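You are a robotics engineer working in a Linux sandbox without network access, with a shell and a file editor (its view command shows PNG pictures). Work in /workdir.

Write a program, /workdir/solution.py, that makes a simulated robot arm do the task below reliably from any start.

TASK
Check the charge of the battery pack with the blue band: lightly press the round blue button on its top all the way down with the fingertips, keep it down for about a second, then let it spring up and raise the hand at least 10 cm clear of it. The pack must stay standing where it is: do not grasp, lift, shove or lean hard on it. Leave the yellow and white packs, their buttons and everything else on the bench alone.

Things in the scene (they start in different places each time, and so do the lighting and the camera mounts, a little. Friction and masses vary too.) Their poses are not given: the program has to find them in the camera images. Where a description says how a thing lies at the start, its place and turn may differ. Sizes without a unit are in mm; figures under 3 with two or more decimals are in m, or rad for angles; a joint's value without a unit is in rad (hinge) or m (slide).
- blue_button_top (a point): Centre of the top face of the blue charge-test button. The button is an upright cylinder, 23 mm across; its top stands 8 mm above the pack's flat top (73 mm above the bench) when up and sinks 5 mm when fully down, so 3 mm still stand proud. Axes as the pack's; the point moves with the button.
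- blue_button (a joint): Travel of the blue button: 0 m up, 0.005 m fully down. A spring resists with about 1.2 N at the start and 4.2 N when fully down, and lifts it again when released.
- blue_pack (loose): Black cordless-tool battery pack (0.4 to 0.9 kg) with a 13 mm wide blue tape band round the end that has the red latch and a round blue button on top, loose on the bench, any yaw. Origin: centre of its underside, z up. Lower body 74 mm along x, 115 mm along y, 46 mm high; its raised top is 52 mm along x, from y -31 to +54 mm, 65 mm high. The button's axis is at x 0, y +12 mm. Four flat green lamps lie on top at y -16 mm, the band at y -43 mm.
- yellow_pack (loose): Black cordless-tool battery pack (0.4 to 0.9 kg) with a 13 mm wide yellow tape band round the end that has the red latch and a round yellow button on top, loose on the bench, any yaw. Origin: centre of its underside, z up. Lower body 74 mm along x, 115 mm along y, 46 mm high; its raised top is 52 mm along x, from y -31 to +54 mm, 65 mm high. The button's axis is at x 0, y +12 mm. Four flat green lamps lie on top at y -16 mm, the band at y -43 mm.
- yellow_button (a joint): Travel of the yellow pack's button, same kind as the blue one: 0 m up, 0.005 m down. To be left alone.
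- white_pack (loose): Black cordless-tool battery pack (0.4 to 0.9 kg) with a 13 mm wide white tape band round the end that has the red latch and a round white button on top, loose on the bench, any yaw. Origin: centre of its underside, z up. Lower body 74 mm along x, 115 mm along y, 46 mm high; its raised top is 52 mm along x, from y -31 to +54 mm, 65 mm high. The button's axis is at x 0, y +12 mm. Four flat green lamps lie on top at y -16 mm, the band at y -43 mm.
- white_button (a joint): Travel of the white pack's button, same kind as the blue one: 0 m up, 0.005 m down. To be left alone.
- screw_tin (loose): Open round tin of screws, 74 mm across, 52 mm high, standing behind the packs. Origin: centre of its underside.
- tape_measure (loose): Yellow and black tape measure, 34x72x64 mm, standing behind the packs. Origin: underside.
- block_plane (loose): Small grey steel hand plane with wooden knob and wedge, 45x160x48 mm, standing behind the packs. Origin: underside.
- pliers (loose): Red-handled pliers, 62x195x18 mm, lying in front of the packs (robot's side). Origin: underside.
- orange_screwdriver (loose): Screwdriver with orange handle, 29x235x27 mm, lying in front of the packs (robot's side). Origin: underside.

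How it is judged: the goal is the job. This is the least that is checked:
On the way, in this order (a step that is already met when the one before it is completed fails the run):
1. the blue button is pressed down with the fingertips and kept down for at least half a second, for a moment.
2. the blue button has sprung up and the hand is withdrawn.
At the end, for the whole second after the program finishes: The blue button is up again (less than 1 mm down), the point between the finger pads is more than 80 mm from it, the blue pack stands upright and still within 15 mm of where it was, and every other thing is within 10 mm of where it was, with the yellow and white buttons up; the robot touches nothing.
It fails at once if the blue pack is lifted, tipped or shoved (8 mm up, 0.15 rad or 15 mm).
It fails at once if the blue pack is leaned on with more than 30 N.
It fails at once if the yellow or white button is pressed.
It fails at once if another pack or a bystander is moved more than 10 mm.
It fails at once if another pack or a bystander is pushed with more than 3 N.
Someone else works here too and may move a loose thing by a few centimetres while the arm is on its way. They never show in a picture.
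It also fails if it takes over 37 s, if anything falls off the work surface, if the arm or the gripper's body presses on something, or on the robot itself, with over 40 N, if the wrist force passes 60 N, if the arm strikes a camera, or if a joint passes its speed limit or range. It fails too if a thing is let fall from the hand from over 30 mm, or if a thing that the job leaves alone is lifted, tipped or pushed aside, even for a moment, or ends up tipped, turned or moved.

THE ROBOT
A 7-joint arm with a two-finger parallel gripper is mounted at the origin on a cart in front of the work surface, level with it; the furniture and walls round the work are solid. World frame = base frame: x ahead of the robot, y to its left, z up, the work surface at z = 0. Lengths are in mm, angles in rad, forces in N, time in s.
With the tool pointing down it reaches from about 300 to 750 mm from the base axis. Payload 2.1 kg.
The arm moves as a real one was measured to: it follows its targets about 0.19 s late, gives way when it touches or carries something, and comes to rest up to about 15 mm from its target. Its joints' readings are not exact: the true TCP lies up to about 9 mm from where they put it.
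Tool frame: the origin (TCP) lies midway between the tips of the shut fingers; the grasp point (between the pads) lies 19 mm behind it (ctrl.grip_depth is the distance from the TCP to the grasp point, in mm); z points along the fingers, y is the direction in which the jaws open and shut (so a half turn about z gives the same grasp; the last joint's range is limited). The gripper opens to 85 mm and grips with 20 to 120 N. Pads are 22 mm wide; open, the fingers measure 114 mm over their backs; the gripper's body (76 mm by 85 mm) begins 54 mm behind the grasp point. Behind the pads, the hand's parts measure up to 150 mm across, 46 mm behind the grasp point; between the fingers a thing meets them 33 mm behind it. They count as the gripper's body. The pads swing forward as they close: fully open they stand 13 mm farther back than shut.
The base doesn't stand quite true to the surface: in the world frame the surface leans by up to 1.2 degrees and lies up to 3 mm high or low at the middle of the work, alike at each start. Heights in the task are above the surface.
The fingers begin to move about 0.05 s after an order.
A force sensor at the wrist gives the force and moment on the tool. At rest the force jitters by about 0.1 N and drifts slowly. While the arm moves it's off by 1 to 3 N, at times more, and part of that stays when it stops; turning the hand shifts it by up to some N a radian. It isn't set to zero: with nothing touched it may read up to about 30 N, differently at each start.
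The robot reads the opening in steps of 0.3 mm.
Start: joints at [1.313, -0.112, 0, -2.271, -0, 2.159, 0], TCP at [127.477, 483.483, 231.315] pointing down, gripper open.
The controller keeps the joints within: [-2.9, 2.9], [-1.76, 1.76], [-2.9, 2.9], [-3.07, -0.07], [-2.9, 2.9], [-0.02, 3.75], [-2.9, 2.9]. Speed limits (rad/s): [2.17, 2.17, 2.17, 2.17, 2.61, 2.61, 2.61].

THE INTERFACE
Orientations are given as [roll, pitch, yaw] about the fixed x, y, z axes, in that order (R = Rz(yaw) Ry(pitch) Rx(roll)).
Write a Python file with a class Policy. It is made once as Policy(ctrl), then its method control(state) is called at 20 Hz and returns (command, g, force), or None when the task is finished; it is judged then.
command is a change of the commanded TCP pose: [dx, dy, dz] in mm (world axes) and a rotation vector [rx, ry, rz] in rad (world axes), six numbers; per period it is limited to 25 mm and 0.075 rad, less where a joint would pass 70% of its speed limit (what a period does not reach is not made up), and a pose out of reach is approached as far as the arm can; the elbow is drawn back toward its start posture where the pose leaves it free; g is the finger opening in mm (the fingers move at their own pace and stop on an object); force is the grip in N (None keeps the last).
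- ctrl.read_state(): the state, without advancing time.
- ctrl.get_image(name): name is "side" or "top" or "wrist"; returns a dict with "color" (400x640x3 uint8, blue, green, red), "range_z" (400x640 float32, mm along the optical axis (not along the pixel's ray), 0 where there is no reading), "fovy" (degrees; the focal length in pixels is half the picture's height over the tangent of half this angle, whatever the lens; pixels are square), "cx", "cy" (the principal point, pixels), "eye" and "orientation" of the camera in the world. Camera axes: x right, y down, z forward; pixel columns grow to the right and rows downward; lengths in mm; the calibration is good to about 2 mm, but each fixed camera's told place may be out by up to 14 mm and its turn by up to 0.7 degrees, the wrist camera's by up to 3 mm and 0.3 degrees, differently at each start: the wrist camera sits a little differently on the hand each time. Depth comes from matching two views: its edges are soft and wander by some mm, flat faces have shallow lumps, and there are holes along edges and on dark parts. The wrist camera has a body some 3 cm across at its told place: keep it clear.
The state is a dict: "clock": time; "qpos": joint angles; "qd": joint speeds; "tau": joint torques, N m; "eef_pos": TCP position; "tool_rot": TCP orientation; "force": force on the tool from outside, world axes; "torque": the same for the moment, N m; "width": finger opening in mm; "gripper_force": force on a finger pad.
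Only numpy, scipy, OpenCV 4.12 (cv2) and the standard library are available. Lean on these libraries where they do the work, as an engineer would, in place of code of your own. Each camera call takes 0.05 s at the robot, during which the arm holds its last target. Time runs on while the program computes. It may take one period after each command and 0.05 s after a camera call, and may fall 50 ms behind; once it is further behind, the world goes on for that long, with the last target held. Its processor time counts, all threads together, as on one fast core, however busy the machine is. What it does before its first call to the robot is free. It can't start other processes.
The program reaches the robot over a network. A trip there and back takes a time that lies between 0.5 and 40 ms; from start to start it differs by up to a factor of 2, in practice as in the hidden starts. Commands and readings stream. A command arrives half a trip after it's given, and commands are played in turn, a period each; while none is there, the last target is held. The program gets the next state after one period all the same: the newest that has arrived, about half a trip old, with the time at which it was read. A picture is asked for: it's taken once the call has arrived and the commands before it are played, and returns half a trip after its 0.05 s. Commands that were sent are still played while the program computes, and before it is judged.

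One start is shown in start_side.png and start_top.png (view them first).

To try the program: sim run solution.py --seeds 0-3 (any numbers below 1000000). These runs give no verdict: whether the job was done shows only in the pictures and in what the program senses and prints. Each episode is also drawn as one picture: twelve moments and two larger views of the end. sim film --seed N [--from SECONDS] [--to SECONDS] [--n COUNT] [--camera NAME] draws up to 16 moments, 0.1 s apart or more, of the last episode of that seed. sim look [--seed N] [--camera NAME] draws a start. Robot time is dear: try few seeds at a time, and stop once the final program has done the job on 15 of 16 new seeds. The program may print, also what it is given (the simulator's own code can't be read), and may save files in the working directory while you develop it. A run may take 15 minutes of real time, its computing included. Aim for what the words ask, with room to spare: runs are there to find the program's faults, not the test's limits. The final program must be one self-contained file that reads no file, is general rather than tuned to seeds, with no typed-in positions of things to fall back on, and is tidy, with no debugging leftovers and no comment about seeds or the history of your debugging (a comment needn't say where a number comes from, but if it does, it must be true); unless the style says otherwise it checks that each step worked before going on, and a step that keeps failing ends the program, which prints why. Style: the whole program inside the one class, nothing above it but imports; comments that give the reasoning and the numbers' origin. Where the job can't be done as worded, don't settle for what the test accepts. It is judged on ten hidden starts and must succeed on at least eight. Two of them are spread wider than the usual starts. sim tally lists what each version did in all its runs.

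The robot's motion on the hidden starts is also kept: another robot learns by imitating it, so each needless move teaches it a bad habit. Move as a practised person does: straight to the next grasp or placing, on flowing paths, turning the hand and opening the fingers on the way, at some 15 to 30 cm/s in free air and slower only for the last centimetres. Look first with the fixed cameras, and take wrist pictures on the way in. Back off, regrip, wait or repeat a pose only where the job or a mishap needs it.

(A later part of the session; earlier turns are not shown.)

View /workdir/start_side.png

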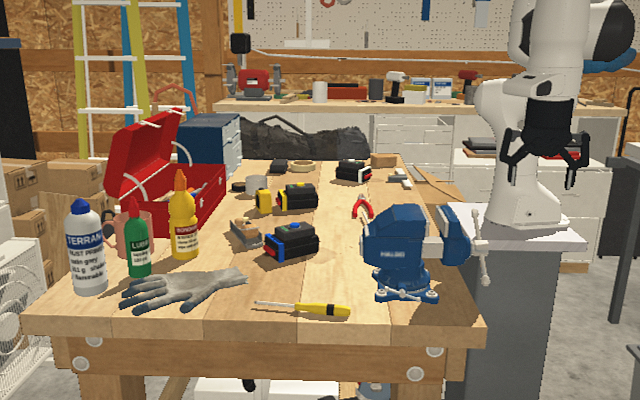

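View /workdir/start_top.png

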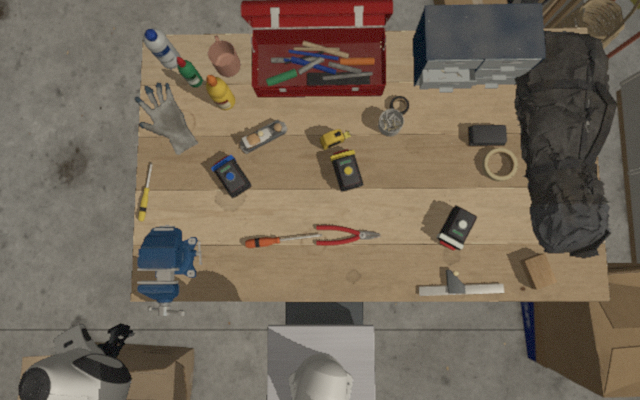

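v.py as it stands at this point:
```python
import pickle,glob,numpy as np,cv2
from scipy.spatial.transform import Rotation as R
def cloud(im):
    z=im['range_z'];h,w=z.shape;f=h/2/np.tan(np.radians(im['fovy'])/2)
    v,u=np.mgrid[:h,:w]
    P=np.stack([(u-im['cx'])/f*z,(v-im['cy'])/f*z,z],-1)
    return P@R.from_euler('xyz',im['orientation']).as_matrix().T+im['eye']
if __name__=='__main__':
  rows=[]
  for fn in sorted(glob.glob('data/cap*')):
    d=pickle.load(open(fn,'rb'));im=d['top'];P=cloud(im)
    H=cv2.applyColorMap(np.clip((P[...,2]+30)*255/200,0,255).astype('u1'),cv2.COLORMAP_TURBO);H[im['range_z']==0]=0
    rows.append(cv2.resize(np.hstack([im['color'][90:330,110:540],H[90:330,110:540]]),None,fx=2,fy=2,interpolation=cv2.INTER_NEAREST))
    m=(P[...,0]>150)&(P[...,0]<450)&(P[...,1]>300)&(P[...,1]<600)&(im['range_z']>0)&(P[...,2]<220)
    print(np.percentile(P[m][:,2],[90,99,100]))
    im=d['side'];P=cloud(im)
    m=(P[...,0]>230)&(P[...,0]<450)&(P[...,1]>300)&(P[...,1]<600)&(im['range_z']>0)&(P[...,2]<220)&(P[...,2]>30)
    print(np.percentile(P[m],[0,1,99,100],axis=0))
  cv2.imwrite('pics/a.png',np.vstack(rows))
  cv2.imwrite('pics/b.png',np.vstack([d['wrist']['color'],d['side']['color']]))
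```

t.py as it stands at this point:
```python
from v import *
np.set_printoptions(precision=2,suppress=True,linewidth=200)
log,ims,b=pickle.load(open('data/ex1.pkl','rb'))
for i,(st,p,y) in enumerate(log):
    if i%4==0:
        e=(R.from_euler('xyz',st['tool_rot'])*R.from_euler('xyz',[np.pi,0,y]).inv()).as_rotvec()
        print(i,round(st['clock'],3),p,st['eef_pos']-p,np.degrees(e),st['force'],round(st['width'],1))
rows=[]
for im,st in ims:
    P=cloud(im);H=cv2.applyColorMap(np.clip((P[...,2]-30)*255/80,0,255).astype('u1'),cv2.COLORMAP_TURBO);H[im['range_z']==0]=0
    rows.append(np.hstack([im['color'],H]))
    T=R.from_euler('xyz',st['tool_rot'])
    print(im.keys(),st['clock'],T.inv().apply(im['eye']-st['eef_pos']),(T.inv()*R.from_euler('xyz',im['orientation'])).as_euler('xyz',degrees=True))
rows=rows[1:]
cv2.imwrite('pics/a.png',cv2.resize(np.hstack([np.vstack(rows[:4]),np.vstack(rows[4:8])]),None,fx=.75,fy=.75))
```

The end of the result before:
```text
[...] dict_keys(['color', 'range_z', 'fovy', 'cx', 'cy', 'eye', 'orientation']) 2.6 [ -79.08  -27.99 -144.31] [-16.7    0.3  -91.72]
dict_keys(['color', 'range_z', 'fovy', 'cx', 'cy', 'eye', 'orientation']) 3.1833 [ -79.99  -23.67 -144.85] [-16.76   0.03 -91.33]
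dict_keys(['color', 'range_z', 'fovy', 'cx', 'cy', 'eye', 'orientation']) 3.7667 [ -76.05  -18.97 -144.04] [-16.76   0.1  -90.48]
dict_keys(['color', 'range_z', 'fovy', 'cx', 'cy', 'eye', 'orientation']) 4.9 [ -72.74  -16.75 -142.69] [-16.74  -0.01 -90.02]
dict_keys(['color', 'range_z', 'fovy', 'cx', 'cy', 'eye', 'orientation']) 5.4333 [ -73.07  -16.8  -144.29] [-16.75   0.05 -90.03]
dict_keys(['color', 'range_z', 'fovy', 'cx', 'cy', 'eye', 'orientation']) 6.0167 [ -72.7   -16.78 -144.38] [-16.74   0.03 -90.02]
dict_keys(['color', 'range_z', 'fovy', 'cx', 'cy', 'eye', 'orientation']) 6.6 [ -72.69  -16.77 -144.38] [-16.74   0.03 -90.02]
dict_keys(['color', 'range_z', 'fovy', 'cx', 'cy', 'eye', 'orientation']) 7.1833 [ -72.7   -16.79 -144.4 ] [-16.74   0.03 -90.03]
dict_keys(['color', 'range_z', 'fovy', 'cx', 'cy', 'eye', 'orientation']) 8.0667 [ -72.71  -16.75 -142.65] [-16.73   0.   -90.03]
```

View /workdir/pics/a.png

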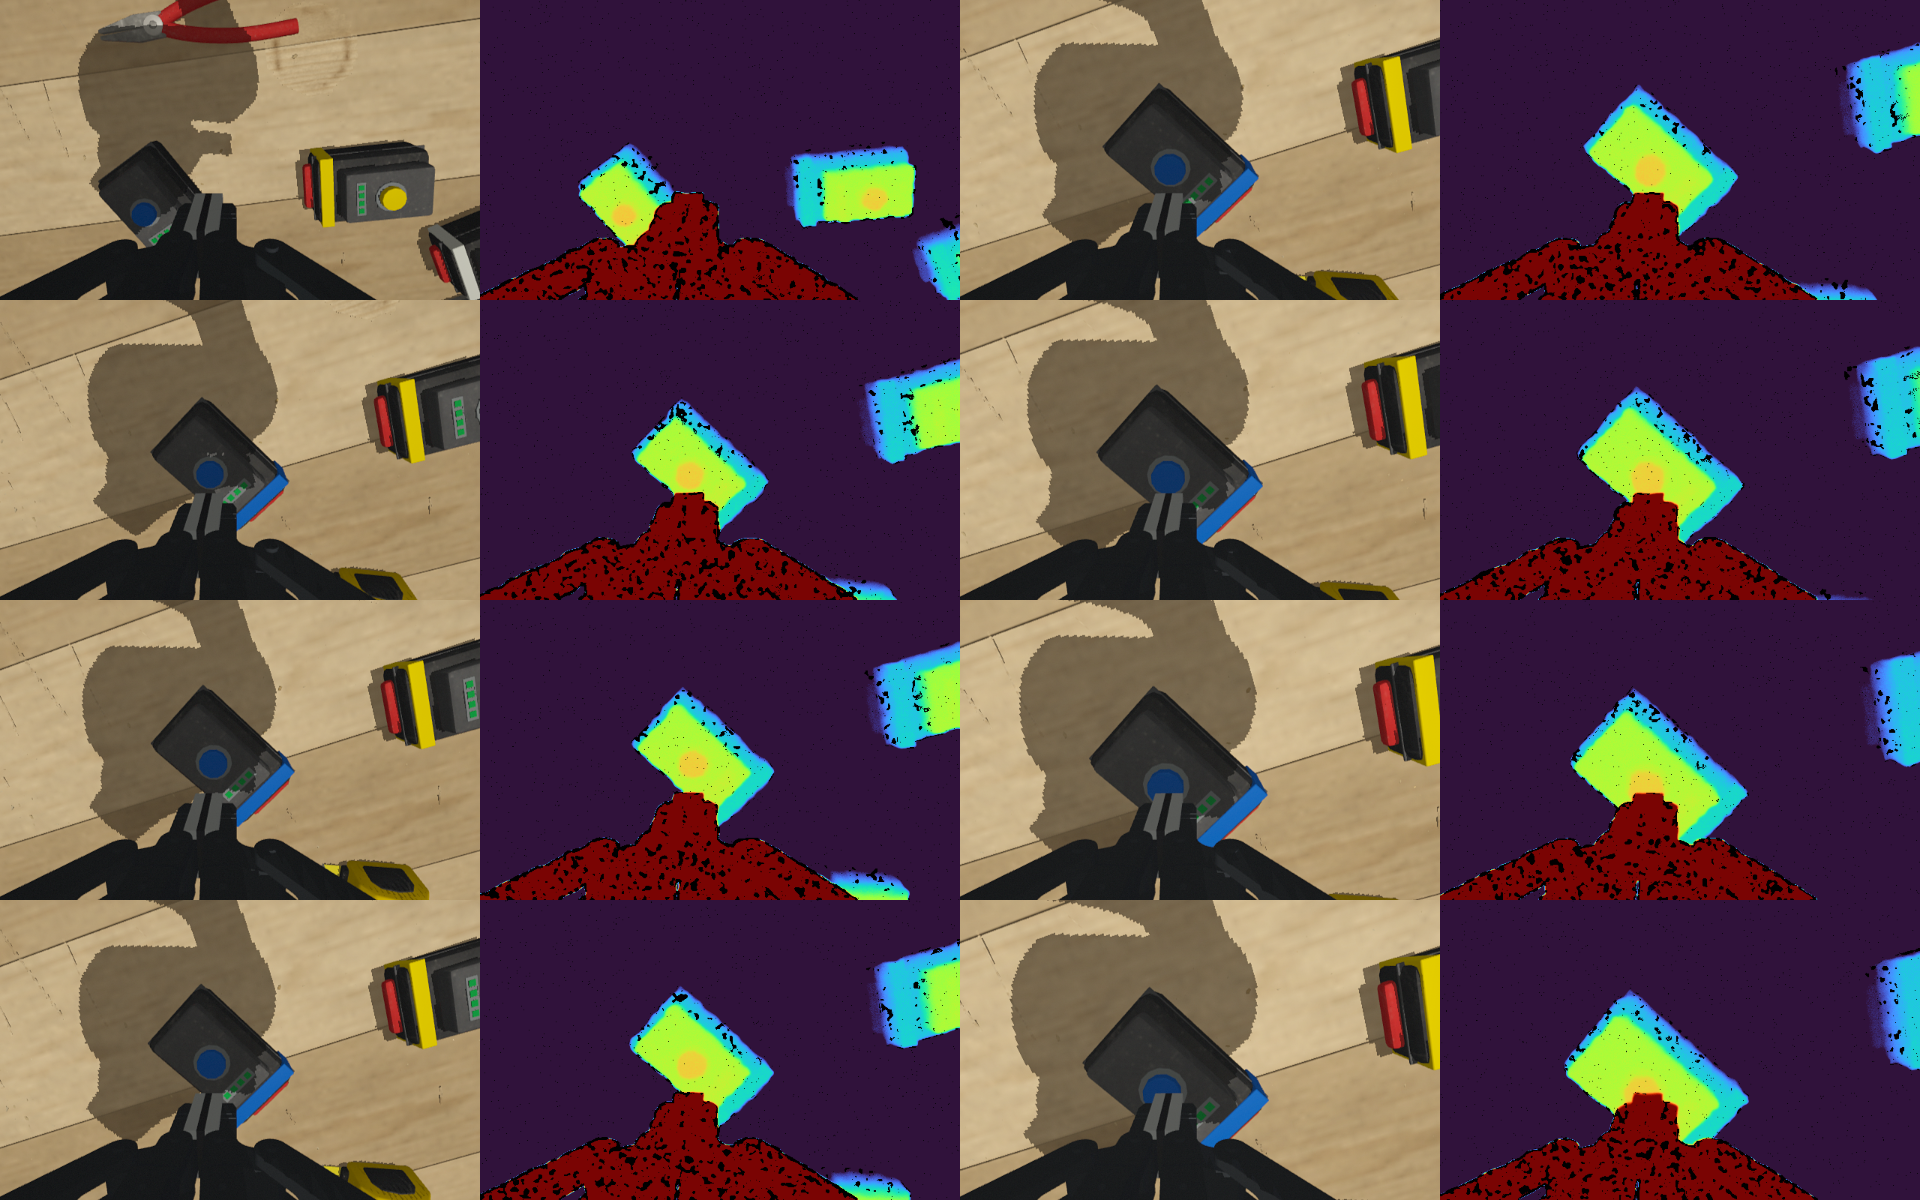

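```bash
cd /workdir; cat > t.py <<'E'
from v import *
from scipy.optimize import least_squares
np.set_printoptions(precision=2,suppress=True,linewidth=200)
log,ims,b=pickle.load(open('data/ex1.pkl','rb'))
im,st=ims[-1];T=R.from_euler('xyz',st['tool_rot']);ce=T.inv().apply(im['eye']-st['eef_pos']);cr=T.inv()*R.from_euler('xyz',im['orientation'])
for im,st in ims:
    P=cloud(im);hsv=cv2.cvtColor(im['color'],cv2.COLOR_BGR2HSV)
    m=cv2.inRange(hsv,(98,110,35),(125,255,255))
    n,l,s,c=cv2.connectedComponentsWithStats(m)
    f=200/np.tan(np.radians(im['fovy'])/2)
    for i in range(1,n):
        k=(l==i)&(im['range_z']>0)
        if k.sum()>100:
            p=np.median(P[k],0)
            if p[2]<60: continue
            ct=cv2.findContours((l==i).astype('u1'),0,1)[0][0][:,0]
            r=R.from_euler('xyz',im['orientation']).apply(np.c_[(ct-[im['cx'],im['cy']])/f,np.ones(len(ct))])
            q=(im['eye']+r*((p[2]-im['eye'][2])/r[:,2:]))[:,:2]
            cc,rr=cv2.minEnclosingCircle(q.astype('f4'))
            print(st['eef_pos'],k.sum(),p,np.array(cc),round(rr,2),np.median(hsv[k],0))
    Q=cloud(dict(im,eye=ce,orientation=cr.as_euler('xyz')))
    k=(im['range_z']>0)&(Q[...,2]>-14)&(Q[...,2]<-4)&(abs(Q[...,1])<20)&(abs(Q[...,0])<25)
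    k2=(im['range_z']>0)&(Q[...,2]>-30)&(Q[...,2]<10)&(abs(Q[...,1])<5)&(abs(Q[...,0])<25)
    print('     fingers',k.sum(),np.percentile(Q[k][:,0],[10,50,90]),np.percentile(Q[k][:,1],[2,50,98]),np.percentile(Q[k2][:,2],[95,99]))
o=[]
for j in (3,8):
    im=ims[j][0];D=cv2.applyColorMap(np.clip((im['range_z']-110)*255/100,0,255).astype('u1'),cv2.COLORMAP_TURBO)
    a=cv2.resize(im['color'][210:340,200:350],None,fx=5,fy=5,interpolation=0);d=cv2.resize(D[210:340,200:350],None,fx=5,fy=5,interpolation=0)
    for p in ([-11,0,0],[-11,7,0],[-11,-7,0],[-11,0,-37]):
        q=cr.inv().apply(p-ce);u=(q[:2]/q[2]*f+[im['cx'],im['cy']]-[200,210]+.5)*5
        for x in(a,d):cv2.circle(x,tuple(u.astype(int)),3,(0,0,255),-1)
    o.append(np.hstack([a,d]))
cv2.imwrite('pics/a.png',np.vstack(o))
E
python3 t.py
```

View /workdir/pics/a.png

```text
[413.84   9.5  215.29] 777 [ 536.34 -164.54   82.05] [ 536.58 -163.93] 14.08 [106. 239. 143.]
     fingers 530 [-8.81 -7.73 -2.92] [-13.82  -1.36  14.05] [-6.33  1.47]
[480.09 -95.32 193.87] 849 [ 534.06 -167.9    80.65] [ 533.92 -168.  ] 13.04 [107. 226.  87.]
     fingers 514 [-8.75 -7.89 -2.13] [-14.04  -1.45  14.75] [-6.14  4.  ]
[ 518.67 -158.28  172.95] 1054 [ 532.56 -169.72   80.03] [ 532.62 -169.7 ] 12.17 [107. 222.  92.]
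     fingers 476 [-8.66 -7.95 -2.36] [-13.77  -1.75  14.03] [-6.31  1.31]
[ 526.96 -162.35  167.44] 1131 [ 532.48 -170.2    79.91] [ 532.62 -170.22] 12.22 [107. 220.  95.]
     fingers 558 [-8.75 -7.53 -2.63] [-13.76  -1.52  14.58] [-6.01  3.87]
[ 528.59 -162.34  161.18] 1182 [ 532.36 -170.14   79.97] [ 532.6  -170.15] 11.91 [107. 220.  96.]
     fingers 557 [-8.66 -7.8  -2.91] [-14.03  -1.71  15.08] [-6.88  0.89]
[ 529.93 -162.99  143.76] 1388 [ 532.45 -169.77   79.95] [ 532.51 -170.  ] 12.21 [107. 219.  98.]
     fingers 467 [-8.66 -8.01 -1.44] [-14.37  -0.85  14.65] [-6.04  3.45]
[ 529.93 -162.95  126.94] 1563 [ 532.33 -169.29   79.93] [ 532.73 -169.4 ] 12.16 [107. 219. 100.]
     fingers 525 [-8.57 -7.39 -3.11] [-13.8   -2.74  12.29] [-5.15  4.76]
[ 529.97 -162.93  110.02] 1341 [ 529.73 -168.17   79.74] [ 531.89 -169.32] 11.99 [107. 218. 102.]
     fingers 553 [-8.63 -7.92 -2.81] [-14.39  -1.44  13.76] [-4.72  3.07]
[ 530.42 -161.97  102.34] 1197 [ 528.08 -168.31   79.56] [ 531.74 -169.13] 11.86 [107. 218. 104.]
     fingers 590 [-8.85 -8.   -3.19] [-14.17  -1.07  13.04] [-4.47  6.67]
```

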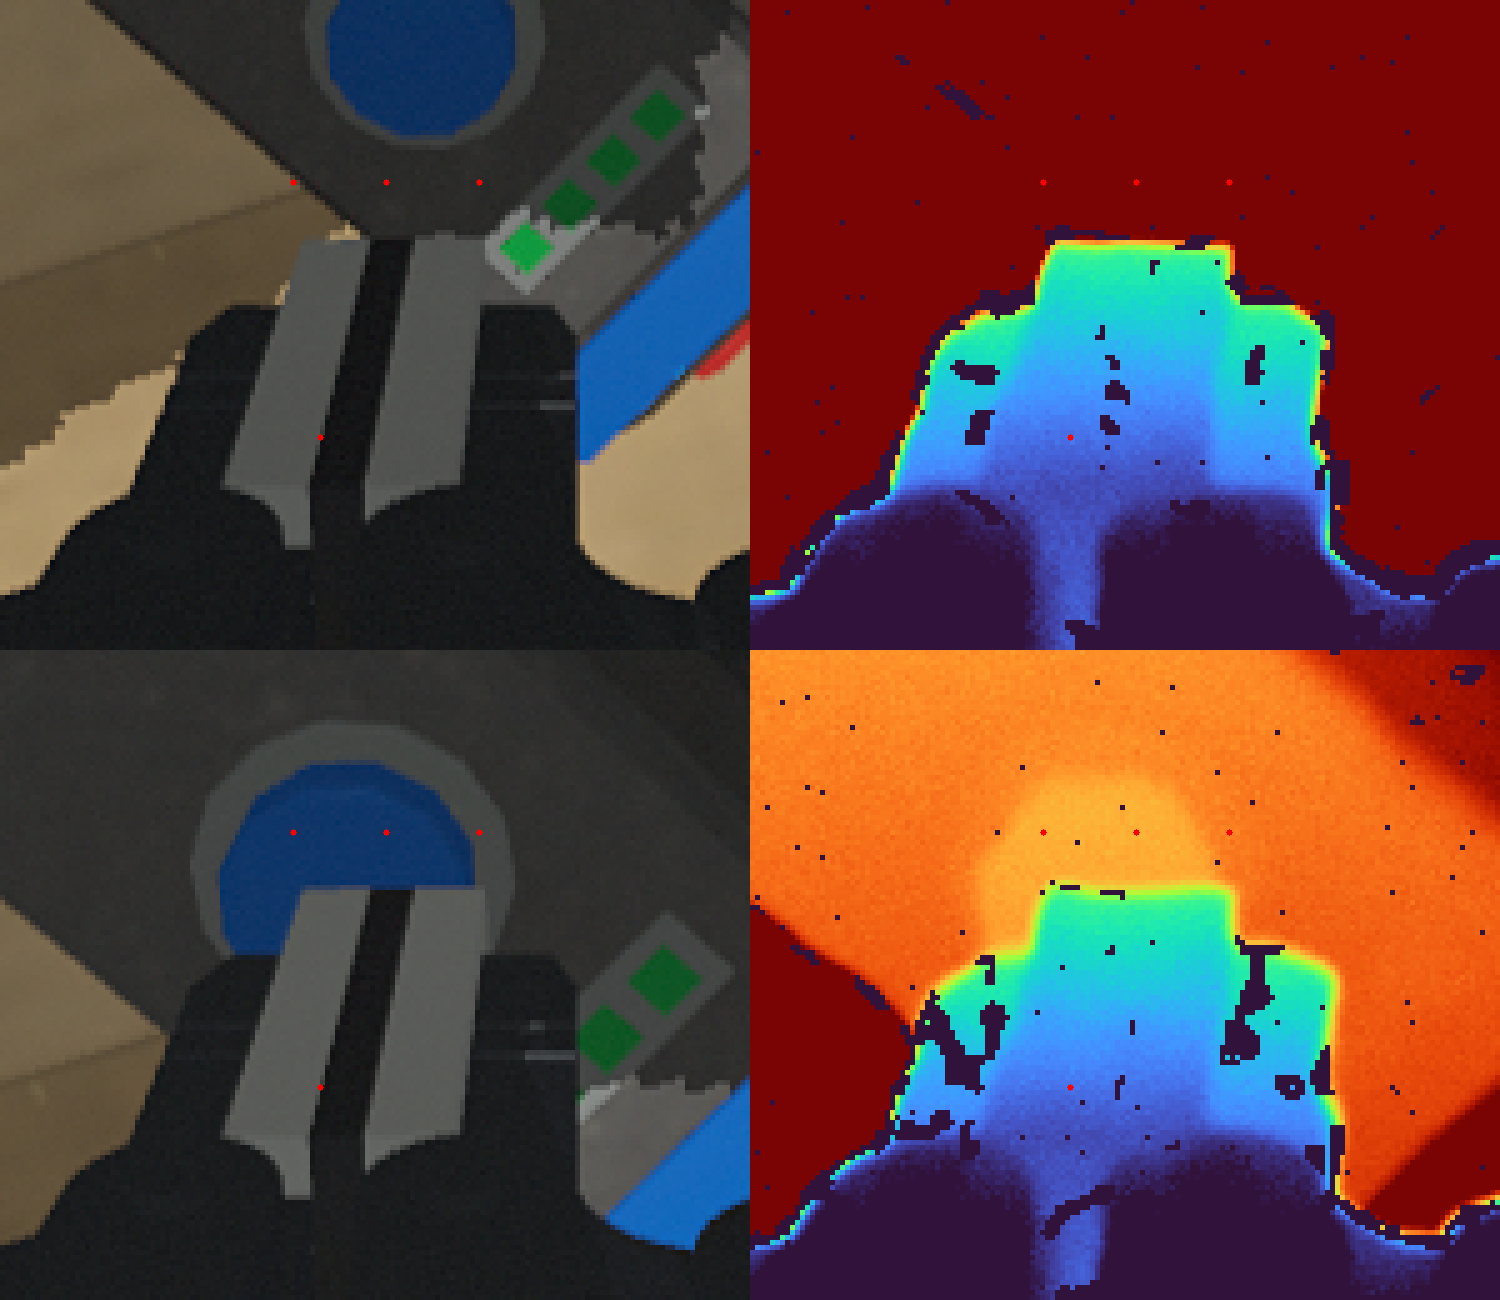

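```bash
cd /workdir; cat > t.py <<'E'
from v import *
log,ims,b=pickle.load(open('data/ex1.pkl','rb'))
log=log[:90]
t=np.array([l[0]['clock'] for l in log]);c=np.array([l[1] for l in log]);p=np.array([l[0]['eef_pos'] for l in log])
T=np.arange(0,t[-1],.005);res=[]
for d in np.arange(0,.2,.01):
  for tau in np.arange(.06,.26,.01):
    u=c[np.clip(np.searchsorted(t,T-d,'right')-1,0,None)];x=u.copy()
    for i in range(1,len(T)):x[i]=x[i-1]+(u[i]-x[i-1])*.005/tau
    m=np.c_[[np.interp(t,T,x[:,k]) for k in range(3)]].T
    res.append((np.sqrt((np.diff(m-p,axis=0)**2).mean()),np.sqrt(((m-p)**2).mean()),d,tau))
print(np.round(sorted(res)[:6],3))
print(np.round(np.linalg.norm(np.diff(p,axis=0),axis=1)/np.diff(t)));print(t[:6],t[46:54])
E
python3 t.py
```

```text
[[0.563 4.851 0.16  0.11 ]
 [0.565 4.924 0.16  0.12 ]
 [0.566 4.853 0.15  0.12 ]
 [0.569 4.94  0.15  0.13 ]
 [0.57  5.042 0.16  0.1  ]
 [0.571 5.026 0.15  0.11 ]]
[  0.   0.   0.   0.   3.  10.  24.  40.  59.  79.  97. 114. 131. 145.
 159. 173. 185. 200. 214. 225. 237. 247. 256. 265. 274. 281. 289. 296.
 302. 309. 315. 319. 322. 324. 326. 327. 327. 328. 326. 322. 315. 311.
 305. 301. 299. 299. 303. 305. 307. 304. 254. 193. 163. 164. 182. 204.
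 221. 232. 234. 222. 184. 142. 119. 113. 118. 124. 127. 123. 115.  88.
  56.  37.  22.  14.  12.  13.   9.   7.   5.   3.   3.   3.   2.   3.
   3.   3.   4.   3.   4.]
[0.     0.1167 0.1667 0.2167 0.2667 0.3167] [2.3667 2.4167 2.4667 2.5167 2.65   2.7    2.75   2.8   ]
```

```bash
cd /workdir; cat > solution.py <<'E'
from collections import deque

import cv2
import numpy as np
from scipy.interpolate import BSpline, make_interp_spline
from scipy.optimize import least_squares
from scipy.spatial.transform import Rotation


class Policy:
    """Press the blue pack's charge-test button with the shut fingertips.

    The top camera finds the button and whatever stands tall on the bench. The
    hand flies one curve that ends straight down on the button, shutting its
    fingers and correcting its aim from wrist pictures as it goes. The press is
    made by feel, because no height is known as well as the 5 mm stroke needs.

    Each step is a generator that yields one command per period.
    Units are mm, rad, N and s.
    """

    # From the task sheet.
    PERIOD = 0.05
    MAX_STEP, MAX_TURN = 24.0, 0.07     # just inside the 25 mm and 0.075 rad per period
    REACH = (250.0, 800.0)              # 300 to 750, widened for the cameras' errors
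    BUTTON_RADIUS = 11.5
    BUTTON_HEIGHT = 73.0                # above the bench
    BUTTON_PROUD = 8.0                  # above the pack's top
    STROKE = 5.0
    SPRING_START, SPRING_FULL = 1.2, 4.2
    GRIP = 20.0                         # the lightest grip: the fingers hold nothing

    # Fitted to a logged move: the TCP reading answers a command like a dead time
    # (network and half a period included) followed by a first-order lag.
    DEAD_TIME, LAG = 0.175, 0.12
    # Joint friction left the logged arm 3 to 8 mm off target. An integrator takes that
    # out; at this gain the 0.3 s of lag leaves it some 50 degrees of phase margin.
    TRIM_GAIN, TRIM_LIMIT = 2.2, 25.0

    CRUISE, ACCELERATION = 260.0, 600.0     # within the 15 to 30 cm/s asked for
    BRAKE_TIME = 0.42                   # speed = way left / this: braking takes the last 10 cm
    TOUCH_SPEED = 16.0                  # the stroke then spans six force readings
    # Feeling starts this far above the button: the wrist camera's 3 mm of error,
    # and a few periods of free travel in which to zero the force sensor.
    GATE = 9.0
    AIM = 3.5                           # with the camera's 3 to 4 mm, well inside the button's radius
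    # Way left at which wrist pictures are taken. Each halts the target for a moment, so they
    # are few; at the last one the fingers already hide nearly half of the button.
    LOOKS = (210.0, 120.0, 60.0, 20.0)
    # The spring's 4.2 N plus the 3 N the sensor may be off; a quarter of the pack's 30 N limit.
    PRESS_FORCE = 7.2
    HOLD_TIME = 1.0
    CLEAR = 125.0                       # the 10 cm asked for, plus the arm's errors

    # The shut hand as boxes in the tool frame, from the task sheet and the wrist camera's
    # told place: centre x, half size in x, half size in y, underside's height above the tips.
    HAND = ((0, 11, 15, 0),             # pads
            (0, 20, 50, 35),            # finger links
            (0, 43, 75, 65),            # knuckles and body
            (-73, 20, 40, 125))         # camera
    MARGIN = 30.0                       # kept round them, for camera error and friction

    class Mishap(Exception):
        """A step did not work; the message says why."""

    def __init__(self, ctrl):
        cv2.setNumThreads(1)            # the time of all threads counts
        self.ctrl = ctrl
        self.state = None
        self.target = self.yaw = None   # the commanded pose: the sum of the changes sent
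        self.trim = np.zeros(3)         # the friction integrator's output
        self.button = None              # latest estimate of the centre of the button's top
        self.force_zero = None
        self.steps = self.job()

    def control(self, state):
        self.state = state
        return next(self.steps, None)

    # ------------------------------------------------------------------ the job

    def job(self):
        self.target = np.array(self.state["eef_pos"], float)
        self.yaw = float(self.state["tool_rot"][2])
        try:
            path, yaw = self.plan(self.survey())
        except self.Mishap as why:
            print(f"Giving up: {why}.")
            return
        for _ in range(3):
            try:
                yield from self.approach(path, yaw)
                yield from self.press()
                break
            except self.Mishap as why:
                print(f"Backing off: {why}.")
                yield from self.rise()
                # The fingers hide what lies beyond them, so the next descent starts with
                # a swing outward that brings that side into view.
                beyond = 70.0 * np.array([np.cos(self.yaw), np.sin(self.yaw), 0.0])
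                here = self.state["eef_pos"]
                path = self.curve([here, here + beyond, self.above(100.0), self.above(60.0),
                                   self.above(self.GATE)])
        else:
            print("Giving up: three tries did not get the button down.")
            return
        yield from self.rise()
        self.confirm()

    def approach(self, path, yaw):
        """Follow the path to the gate above the button, bending it to each new wrist fix."""
        curve, length = path
        planned, first_yaw = self.button.copy(), self.yaw
        looks = deque(self.LOOKS)
        eased, shift = np.zeros(3), np.zeros(3)
        done = speed = pause = 0.0
        seen = False
        self.state = self.ctrl.read_state()
        then = self.state["clock"] - self.PERIOD
        deadline = then + length / self.CRUISE + 4.5    # some 3 s more than the move needs
        history = [(then, *curve(0.0))]
        forces = deque([self.state["force"]], maxlen=10)
        look_due = False
        while True:
            if look_due:
                seen = self.refix()
                pause = self.state["clock"] - then - self.PERIOD
                if not seen and not looks:
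                    raise self.Mishap("the wrist camera does not see the button under the fingers")
            now, tip = self.state["clock"], self.state["eef_pos"]
            dt, then = np.clip(now - then, 0.5 * self.PERIOD, 3 * self.PERIOD), now
            miss = np.linalg.norm((tip - self.button)[:2])
            left = length - done
            if left < 0.5 and miss < 1.5 * self.AIM:
                return
            if now > deadline:
                raise self.Mishap("the hand did not settle over the button")
            # Motion alone disturbs the sensor by up to 3 N; twice that is a contact.
            if np.linalg.norm(self.state["force"] - np.median(forces, axis=0)) > 6.0:
                raise self.Mishap("the hand touched something on the way")
            forces.append(self.state["force"])

            # A funnel: the last 30 mm open up only as the tips come over the button.
            barred = np.clip(2.0 * (miss - self.AIM), 0.0, 30.0)
            allowed = self.TOUCH_SPEED + (left - barred) / self.BRAKE_TIME
            speed = np.clip(allowed, 0.0, min(self.CRUISE, speed + self.ACCELERATION * dt))
            done = min(length, done + speed * dt)
            # Two 0.12 s lags in a row blend a new fix in without a jump in speed.
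            blend = 1.0 - np.exp(-dt / 0.12)
            eased += blend * (self.button - planned - eased)
            shift += blend * (eased - shift)
            point = curve(done) + shift
            velocity = speed * curve(done, nu=1) + (eased - shift) / 0.12

            # Leading by LAG cancels the lag, so the arm should be where the point was
            # one dead time ago; what it is short of that is friction.
            history.append((now, *point))
            times, *axes = np.array(history[-12:]).T
            due = np.array([np.interp(now - self.DEAD_TIME, times, axis) for axis in axes])
            self.integrate(due - tip, dt)

            # Before a picture, aim at the middle of the pause, and the arm glides through it.
            look_due = bool(looks) and length - done < looks[0]
            while looks and length - done < looks[0]:
                looks.popleft()
            lead = self.LAG + (0.5 * np.clip(pause, 0.07, 0.1) if look_due else 0.0)
            turned = min(1.0, done / max(length - 80.0, 1.0))   # finished before the descent
            yield self.command(point + lead * velocity + self.trim,
                               first_yaw + (yaw - first_yaw) * np.sin(0.5 * np.pi * turned))

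    def press(self):
        """Sink until the button is on its stop, and keep it there lightly."""
        free = deque([self.state["force"][2]], maxlen=6)
        recent = deque(maxlen=3)
        touch_height = down_since = None
        deadline = self.state["clock"] + 6.0
        while True:
            now, tip = self.state["clock"], self.state["eef_pos"]
            force = self.state["force"][2] - np.median(free)
            recent.append(force)
            steady = np.median(recent)
            if force < 0.75 * self.SPRING_START and steady < self.SPRING_START:
                touch_height = None
                free.append(self.state["force"][2])
            elif touch_height is None:
                touch_height = tip[2]

            # Only the stop can push back clearly harder than the spring does.
            if steady < self.SPRING_FULL + 0.6:
                down_since = None
            elif down_since is None and steady > self.SPRING_FULL + 1.2:
                down_since = now
                if touch_height - tip[2] < 0.4 * self.STROKE:
                    raise self.Mishap("what the fingertips met did not give way like the button")
            if down_since is not None and now - down_since > self.HOLD_TIME - self.DEAD_TIME:
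                return
            if tip[2] < self.button[2] - 3 * self.STROKE:
                raise self.Mishap("no stop was felt where the button should be")
            if force > 2.5 * self.PRESS_FORCE or now > deadline:
                raise self.Mishap("the pressing force did not settle")

            # The arm gives about 1 mm per N, so this gain settles the force without ringing.
            sink = np.clip(3.0 * (self.PRESS_FORCE - force), -self.TOUCH_SPEED, self.TOUCH_SPEED)
            step = np.array([0.0, 0.0, -sink * self.PERIOD])
            if touch_height is None:    # steering in contact would drag the pack
                step += self.integrate((self.button - tip) * [1, 1, 0], self.PERIOD)
            yield self.command(self.target + step, self.yaw)

    def rise(self):
        """Go straight up until the fingertips are clear of the pack and nearly at rest."""
        top = max(self.above(self.CLEAR)[2], self.state["eef_pos"][2])
        top += 7.0                      # friction stopped a logged rise this far short
        deadline = self.state["clock"] + 3.0
        speed, last = 0.0, -np.inf
        while self.state["clock"] < deadline:
            height, left = self.state["eef_pos"][2], max(top - self.target[2], 0.0)
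            if left < 0.1 and height - last < 0.5:
                break
            last = height
            speed = min(self.CRUISE, speed + self.ACCELERATION * self.PERIOD,
                        np.sqrt(2.0 * self.ACCELERATION * left))
            yield self.command(self.target + [0, 0, min(left, speed * self.PERIOD)], self.yaw)
        self.trim = self.target - self.state["eef_pos"]     # so a further move starts smoothly

    def confirm(self):
        """Say whether the button is up again, the pack in its place and the hand clear."""
        pressed_at = self.button
        found = self.button_from_wrist(self.ctrl.get_image("wrist"))
        if found is None:
            print("Pressed, but the button is out of sight, so its return is unconfirmed.")
            return
        centre, proud = found
        moved = np.linalg.norm((centre - pressed_at)[:2])
        clear = self.state["eef_pos"][2] - centre[2]
        good = proud > self.BUTTON_PROUD - 0.5 * self.STROKE and moved < 10.0 and clear > 100.0
        print(f"{'Done' if good else 'Pressed, but the end state is wrong'}: the button stands "
              f"{proud:.1f} mm proud, {moved:.1f} mm from where it was; the hand is {clear:.0f} mm clear.")

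    # ------------------------------------------------------------------ motion

    def command(self, point, yaw):
        step = point - self.target
        step *= self.MAX_STEP / max(np.linalg.norm(step), self.MAX_STEP)
        turn = np.clip(yaw - self.yaw, -self.MAX_TURN, self.MAX_TURN)
        self.target, self.yaw = self.target + step, self.yaw + turn
        return np.array([*step, 0.0, 0.0, turn]), 0.0, self.GRIP

    def integrate(self, error, dt):
        """Advance the friction integrator; returns its change."""
        before = self.trim
        self.trim = np.clip(before + self.TRIM_GAIN * dt * error, -self.TRIM_LIMIT, self.TRIM_LIMIT)
        return self.trim - before

    def above(self, height):
        return self.button + [0.0, 0.0, height]

    @staticmethod
    def curve(corners):
        """A cubic B-spline that rounds off the corners, by arc length; and its length."""
        knots = np.r_[0, 0, 0, np.linspace(0, 1, len(corners) - 2), 1, 1, 1]
        points = BSpline(knots, np.array(corners, float), 3)(np.linspace(0, 1, 60))
        way = np.r_[0, np.cumsum(np.linalg.norm(np.diff(points, axis=0), axis=1))]
        return make_interp_spline(way, points), way[-1]

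    def plan(self, obstacles):
        """The lowest curve and the least turn of the wrist that keep the hand off the obstacles."""
        # The button is round, so any yaw will do: that of the button's bearing
        # leaves the last joint at rest while the base swings.
        bearing = np.arctan2(self.button[1], self.button[0])
        yaws = bearing + np.array([0.0, 0.4, -0.4, 0.8, -0.8, 1.2, -1.2])
        bottom = self.above(-self.STROKE)[None]
        room = [min(self.MARGIN, self.clearance(bottom, np.array([yaw]), obstacles)) for yaw in yaws]
        yaw = yaws[np.argmax(room)]
        if max(room) <= 0.0:
            raise self.Mishap("there is no room for the hand over the button")

        # The way is straight, but bows out where it would pass close to the base.
        start = self.target
        middle = 0.5 * (start + self.button)[:2]
        middle *= max(1.0, 420.0 / np.linalg.norm(middle))
        share = np.linspace(0.05, 1.0, 30)
        for height in start[2] + np.arange(0.0, 151.0, 15.0):
            curve, length = self.curve([start, [*(0.6 * start[:2] + 0.4 * middle), height],
                                        [*middle, height], [*self.button[:2], height - 15.0],
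                                        self.above(75.0), self.above(self.GATE)])
            turned = np.sin(0.5 * np.pi * np.minimum(1.0, share * length / (length - 80.0)))
            gap = self.clearance(curve(share * length), self.yaw + (yaw - self.yaw) * turned, obstacles)
            if gap >= 0.9 * max(room):
                return (curve, length), yaw
        raise self.Mishap("there is no clear way to the button")

    def clearance(self, tips, yaws, obstacles):
        """The least distance from the obstacle points to the hand, over all the given poses."""
        dx, dy, dz = (obstacles[None] - tips[:, None]).T
        along = dx * np.cos(yaws) + dy * np.sin(yaws)
        across = dy * np.cos(yaws) - dx * np.sin(yaws)
        gaps = [[abs(along - x) - half_x, abs(across) - half_y, underside - dz]
                for x, half_x, half_y, underside in self.HAND]
        return np.linalg.norm(np.maximum(gaps, 0.0), axis=1).min(initial=np.inf)

    # ------------------------------------------------------------------ vision

    @staticmethod
    def focal(image):
        return 0.5 * image["color"].shape[0] / np.tan(0.5 * np.radians(image["fovy"]))

    def rays(self, image, columns, rows):
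        """World directions of pixels, scaled to unit range along the optical axis."""
        focal = self.focal(image)
        local = np.stack([(columns - image["cx"]) / focal, (rows - image["cy"]) / focal,
                          np.ones(np.shape(rows))], axis=-1)
        return Rotation.from_euler("xyz", image["orientation"]).apply(local)

    def points(self, image, columns, rows):
        """World points of those of the pixels that have a depth reading."""
        depth = image["range_z"][rows, columns]
        return (image["eye"] + self.rays(image, columns, rows) * depth[:, None])[depth > 0]

    def at_height(self, image, columns, rows, height):
        """Where the pixels' rays meet a level plane: sharper at edges than the depth is."""
        rays = self.rays(image, columns, rows)
        return image["eye"] + rays * (height - image["eye"][2]) / rays[..., 2:]

    def window(self, image, centre, half, stride=1):
        """World points in a square of pixels round the centre."""
        height, width = image["range_z"].shape
        low = np.maximum(np.rint(centre - half), 0).astype(int)
        high = np.minimum(np.rint(centre + half) + 1, [width, height]).astype(int)
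        columns, rows = np.mgrid[low[0]:high[0]:stride, low[1]:high[1]:stride]
        return self.points(image, columns.ravel(), rows.ravel())

    @staticmethod
    def blue(image):
        """Button and band measured hue 106 to 110 and saturation over 140, lit or in shadow."""
        return cv2.inRange(cv2.cvtColor(image["color"], cv2.COLOR_BGR2HSV), (98, 100, 40), (122, 255, 255))

    def survey(self):
        """Find the button with the top camera; returns points on the things that stand tall."""
        for _ in range(3):
            image = self.ctrl.get_image("top")
            cloud = self.window(image, np.zeros(2), max(image["range_z"].shape), stride=4)
            cloud = cloud[(cloud[:, 0] > 0) & (np.hypot(cloud[:, 0], cloud[:, 1]) < self.REACH[1] + 100)]
            over_bench = self.fit_bench(cloud)
            self.button = self.button_from_top(image, over_bench)
            if self.button is not None:
                cloud[:, 2] = over_bench(cloud)
                # The arm itself fills a slab round the upright plane through base and hand.
                outward = self.target[:2] / np.linalg.norm(self.target[:2])
                off_arm = abs(cloud[:, :2] @ [outward[1], -outward[0]]) > 110.0
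                off_base = np.hypot(cloud[:, 0], cloud[:, 1]) > self.REACH[0]
                return cloud[off_arm & off_base & (cloud[:, 2] > self.BUTTON_HEIGHT + 20.0)]
        raise self.Mishap("the top camera shows no pack with a blue band and button within reach")

    def fit_bench(self, cloud):
        """Fit the bench's plane; returns a function that gives points' heights above it."""
        design = np.c_[cloud[:, :2], np.ones(len(cloud))]
        plane = np.zeros(3)
        for tolerance in (40.0, 15.0, 8.0):     # from the camera's error down to its noise
            near = abs(cloud[:, 2] - design @ plane) < tolerance
            plane = np.linalg.lstsq(design[near], cloud[near, 2], rcond=None)[0]
        return lambda points: points[:, 2] - points[:, :2] @ plane[:2] - plane[2]

    def button_from_top(self, image, over_bench):
        """The most button-like blue spot at a pack's height that has the blue band beside it."""
        _, labels, stats, centres = cv2.connectedComponentsWithStats(self.blue(image))
        rows, columns = np.nonzero(labels)
        band = self.points(image, columns, rows)
        band = band[abs(over_bench(band) - 46.0) < 20.0]    # it lies on the 46 mm high lower body
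        best, least = None, 1.0
        for (_, _, width, height, area), centre in zip(stats[1:], centres[1:]):
            if not 12 < area < 200:     # the button covers about 45 pixels
                continue
            patch = self.window(image, centre, 6)
            if len(patch) < 10:
                continue
            spot = self.at_height(image, *centre, np.median(patch[:, 2]))
            pixel = np.linalg.norm(spot - image["eye"]) / self.focal(image)
            # The band is 49 to 72 mm from the button's axis; a quarter of its 13 x 74 mm must show.
            beside = abs(np.linalg.norm(band[:, :2] - spot[:2], axis=1) - 60.0) < 18.0
            if beside.sum() * pixel ** 2 < 240.0 or not self.REACH[0] < np.hypot(*spot[:2]) < self.REACH[1]:
                continue
            sizes = pixel * np.array([width, height, 2.0 * np.sqrt(area / np.pi)])
            misfit = max(abs(sizes - 2.0 * self.BUTTON_RADIUS).max() / 11.0,
                         abs(np.median(over_bench(patch)) - self.BUTTON_HEIGHT) / 22.0)
            if misfit < least:
                # The sheet's height is better than this camera's, which may be 14 mm out.
                best, least = np.array([*spot[:2], self.BUTTON_HEIGHT]), misfit
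        return best

    def refix(self):
        """Update the button's place from a wrist picture; says whether it was seen.

        The camera's told pose comes from the same joint readings as the TCP's,
        so their error drops out of the aim.
        """
        found = self.button_from_wrist(self.ctrl.get_image("wrist"))
        self.state = self.ctrl.read_state()
        if found is not None:
            self.button = found[0]
        return found is not None

    def button_from_wrist(self, image):
        """The centre of the button's top and its height over the pack's top, or None."""
        outlines, _ = cv2.findContours(self.blue(image), cv2.RETR_EXTERNAL, cv2.CHAIN_APPROX_NONE)
        fits = [self.fit_button(image, outline) for outline in outlines
                if 150 < cv2.contourArea(outline) < 4000]   # the whole button: 700 to 2500 pixels
        fits = [fit for fit in fits if fit is not None]
        return min(fits, key=lambda fit: np.linalg.norm(fit[0] - self.button), default=None)

    def fit_button(self, image, outline):
        """Fit the button to a blue outline that the fingers may partly hide; None if it is no button."""
        inside = cv2.drawContours(np.zeros(image["range_z"].shape, np.uint8), [outline], 0, 1, cv2.FILLED)
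        pixels = cv2.findNonZero(inside)[:, 0]
        face = self.points(image, *pixels.T)
        if len(face) < 50:
            return None
        rough = np.median(face, axis=0)
        # The top camera's error and a nudge by someone else add up to 10 cm or so.
        if abs(rough[2] - self.BUTTON_HEIGHT) > 25.0 or np.linalg.norm(rough - self.button) > 140.0:
            return None

        # Where the outline borders on something much nearer, it is the fingers' edge.
        depth = image["range_z"]
        face_depth = depth[pixels[:, 1], pixels[:, 0]]
        distance = np.median(face_depth[face_depth > 0])
        fingers = cv2.dilate(cv2.inRange(depth, 1.0, float(distance) - 14.0), np.ones((11, 11), np.uint8))
        columns, rows = outline[:, 0].T
        rim = self.at_height(image, columns, rows, rough[2])[fingers[rows, columns] == 0, :2]
        pixel = distance / self.focal(image)
        if len(rim) * pixel < 0.5 * np.pi * self.BUTTON_RADIUS:     # under a quarter of the rim
            return None

        # The button's side is blue too, which draws the outline out toward the camera:
        # it runs at one radius round the line from the top's centre to the foot's.
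        sight = image["eye"] - rough
        foot = sight[:2] * self.BUTTON_PROUD / (sight[2] + self.BUTTON_PROUD)

        def misfit(centre):
            along = np.clip((rim - centre) @ foot / (foot @ foot + 1e-9), 0.0, 1.0)
            radii = np.linalg.norm(rim - centre - along[:, None] * foot, axis=1)
            return radii + 0.5 * pixel - self.BUTTON_RADIUS

        fit = least_squares(misfit, rough[:2], loss="soft_l1", f_scale=0.5, max_nfev=12)
        if np.percentile(abs(fit.fun), 80) > 1.2:
            return None

        # Unlike a scrap of the band, the button has the pack's flat top all round it.
        around = self.window(image, pixels.mean(axis=0), 35.0 / pixel, stride=2)
        drops = rough[2] - around[abs(np.linalg.norm(around[:, :2] - fit.x, axis=1) - 20.0) < 3.0, 2]
        drops = drops[drops > -12.0]    # what is higher is the hand
        if len(drops) < 20 or np.mean(abs(drops - self.BUTTON_PROUD) < 7.0) < 0.75:
            return None
        return np.array([*fit.x, rough[2]]), np.median(drops)
E
cat > dbg.txt <<'E'


import pickle, time
_Base = Policy
class _C:
    def __init__(s,c,p): s.c=c;s.p=p
    def read_state(s): return s.c.read_state()
    def get_image(s,n):
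        im=s.c.get_image(n);s.p.ims.append((n,s.p.state['clock'],im));return im
class Policy(_Base):
    def __init__(s,c):
        s.ims=[];s.log=[];s.ph='';super().__init__(_C(c,s));np.set_printoptions(precision=1,suppress=True)
    def approach(s,path,yaw):
        s.ph='A';print('plan',s.button,round(path[1]),'yaw-bearing %.2f'%(yaw-np.arctan2(s.button[1],s.button[0])),'zmax %.0f'%path[0](np.linspace(0,path[1],50))[:,2].max());return super().approach(path,yaw)
    def press(s): s.ph='P';return super().press()
    def rise(s):
        s.ph='R';return super().rise()
    def button_from_wrist(s,im):
        t=time.process_time();r=super().button_from_wrist(im)
        print(' fix t=%.2f'%s.state['clock'],s.state['eef_pos']-s.button,None if r is None else (r[0],round(float(r[1]),1)),'%.0fms'%(1e3*(time.process_time()-t)));return r
    def control(s,st):
        r=super().control(st)
        s.log.append((s.state,s.ph,s.target.copy(),s.trim.copy(),None if s.button is None else s.button.copy()))
        if r is None:
            fn='data/run_%d.pkl'%(abs(s.ims[0][2]['eye'][0]*1000)%100000);print(fn)
            pickle.dump((s.log,s.ims),open(fn,'wb'))
        return r
E
cat > off.py <<'E'
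import pickle,glob,time,numpy as np
from solution import Policy
np.set_printoptions(precision=1,suppress=True)
class C:
    def get_image(s,n):return s.d[n]
for fn in sorted(glob.glob('data/cap*')):
    c=C();c.d=pickle.load(open(fn,'rb'));p=Policy(c);p.target=c.d['st']['eef_pos'];p.yaw=1.313
    t=time.process_time();o=p.survey();t1=time.process_time();(cv,L),y=p.plan(o);print(p.button,len(o),L,y,t1-t,time.process_time()-t1)
print(cv(L-np.array([400,300,210,120,80,60,40,20,0]))-p.button)
log,ims,b=pickle.load(open('data/ex1.pkl','rb'))
for im,st in ims:
    t=time.process_time();print(p.button_from_wrist(im),time.process_time()-t)
for b in ([450,300,73],[480,350,73],[400,300,73],[520,400,73],[380,-400,73],[720,200,73],[730,0,73]):
    p.button=np.array(b,float)
    try:
        t=time.process_time();(cv,L),y=p.plan(o);print(b,round(L),round(y-np.arctan2(b[1],b[0]),2),cv(np.linspace(0,L,50))[:,2].max().round(),np.hypot(*cv(np.linspace(0,L,50))[:,:2].T).min().round(),time.process_time()-t)
    except Exception as e:print(b,repr(e))
E
python3 off.py
```

```text
[ 441.3 -334.7   73. ] 347 980.3323607554801 -0.6488337021658794 0.011517994000000087 0.0034106429999998245
[ 615.1 -185.1   73. ] 390 913.9303083289198 -0.29235198635994064 0.01091046200000001 0.006352292000000093
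[543.7  20.7  73. ] 332 713.4961141712492 0.03811993835314448 0.011217886999999926 0.0047550120000001694
[ 533.7 -165.9   73. ] 369 857.3094413153669 -0.3014257197379017 0.009119431000000011 0.004725614999999905
[[-135.4  281.   152.6]
 [ -88.8  192.6  148.1]
 [ -50.1  111.8  139.6]
 [ -14.7   32.9  116.3]
 [  -3.6    8.1   87.9]
 [  -1.2    2.8   68.8]
 [  -0.3    0.7   49. ]
 [  -0.     0.1   29. ]
 [   0.     0.     9. ]]
None 0.013771055999999948
(array([ 536.1, -169.5,   80.6]), np.float64(7.507566917307571)) 0.00540249100000012
(array([ 534. , -170.6,   80. ]), np.float64(7.907454832925154)) 0.008633895000000003
(array([ 533.8, -171.1,   79.9]), np.float64(7.669133874451376)) 0.013217143999999958
(array([ 533.8, -171. ,   80. ]), np.float64(7.762779756755961)) 0.011920756999999949
(array([ 533.8, -170.7,   80. ]), np.float64(7.73598937820806)) 0.010813756000000119
(array([ 534.7, -170.7,   79.9]), np.float64(7.981372520825019)) 0.011601130999999931
(array([ 534.8, -170.4,   79.7]), np.float64(7.831172684790559)) 0.009389908000000169
(array([ 534.8, -170.3,   79.6]), np.float64(7.739671236386428)) 0.009156017000000016
[450, 300, 73] 472 0.8 230.0 482.0 0.0019494730000000349
[480, 350, 73] 478 -1.2 230.0 496.0 0.001661730000000139
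[400, 300, 73] 431 0.8 230.0 472.0 0.0015530109999999375
[520, 400, 73] 501 -0.8 230.0 499.0 0.0015467630000001176
[380, -400, 73] 1033 0.0 230.0 363.0 0.0014720809999999585
[720, 200, 73] 747 0.0 230.0 490.0 0.0015622950000000468
[730, 0, 73] 860 0.0 230.0 456.0 0.0014698810000000062
```

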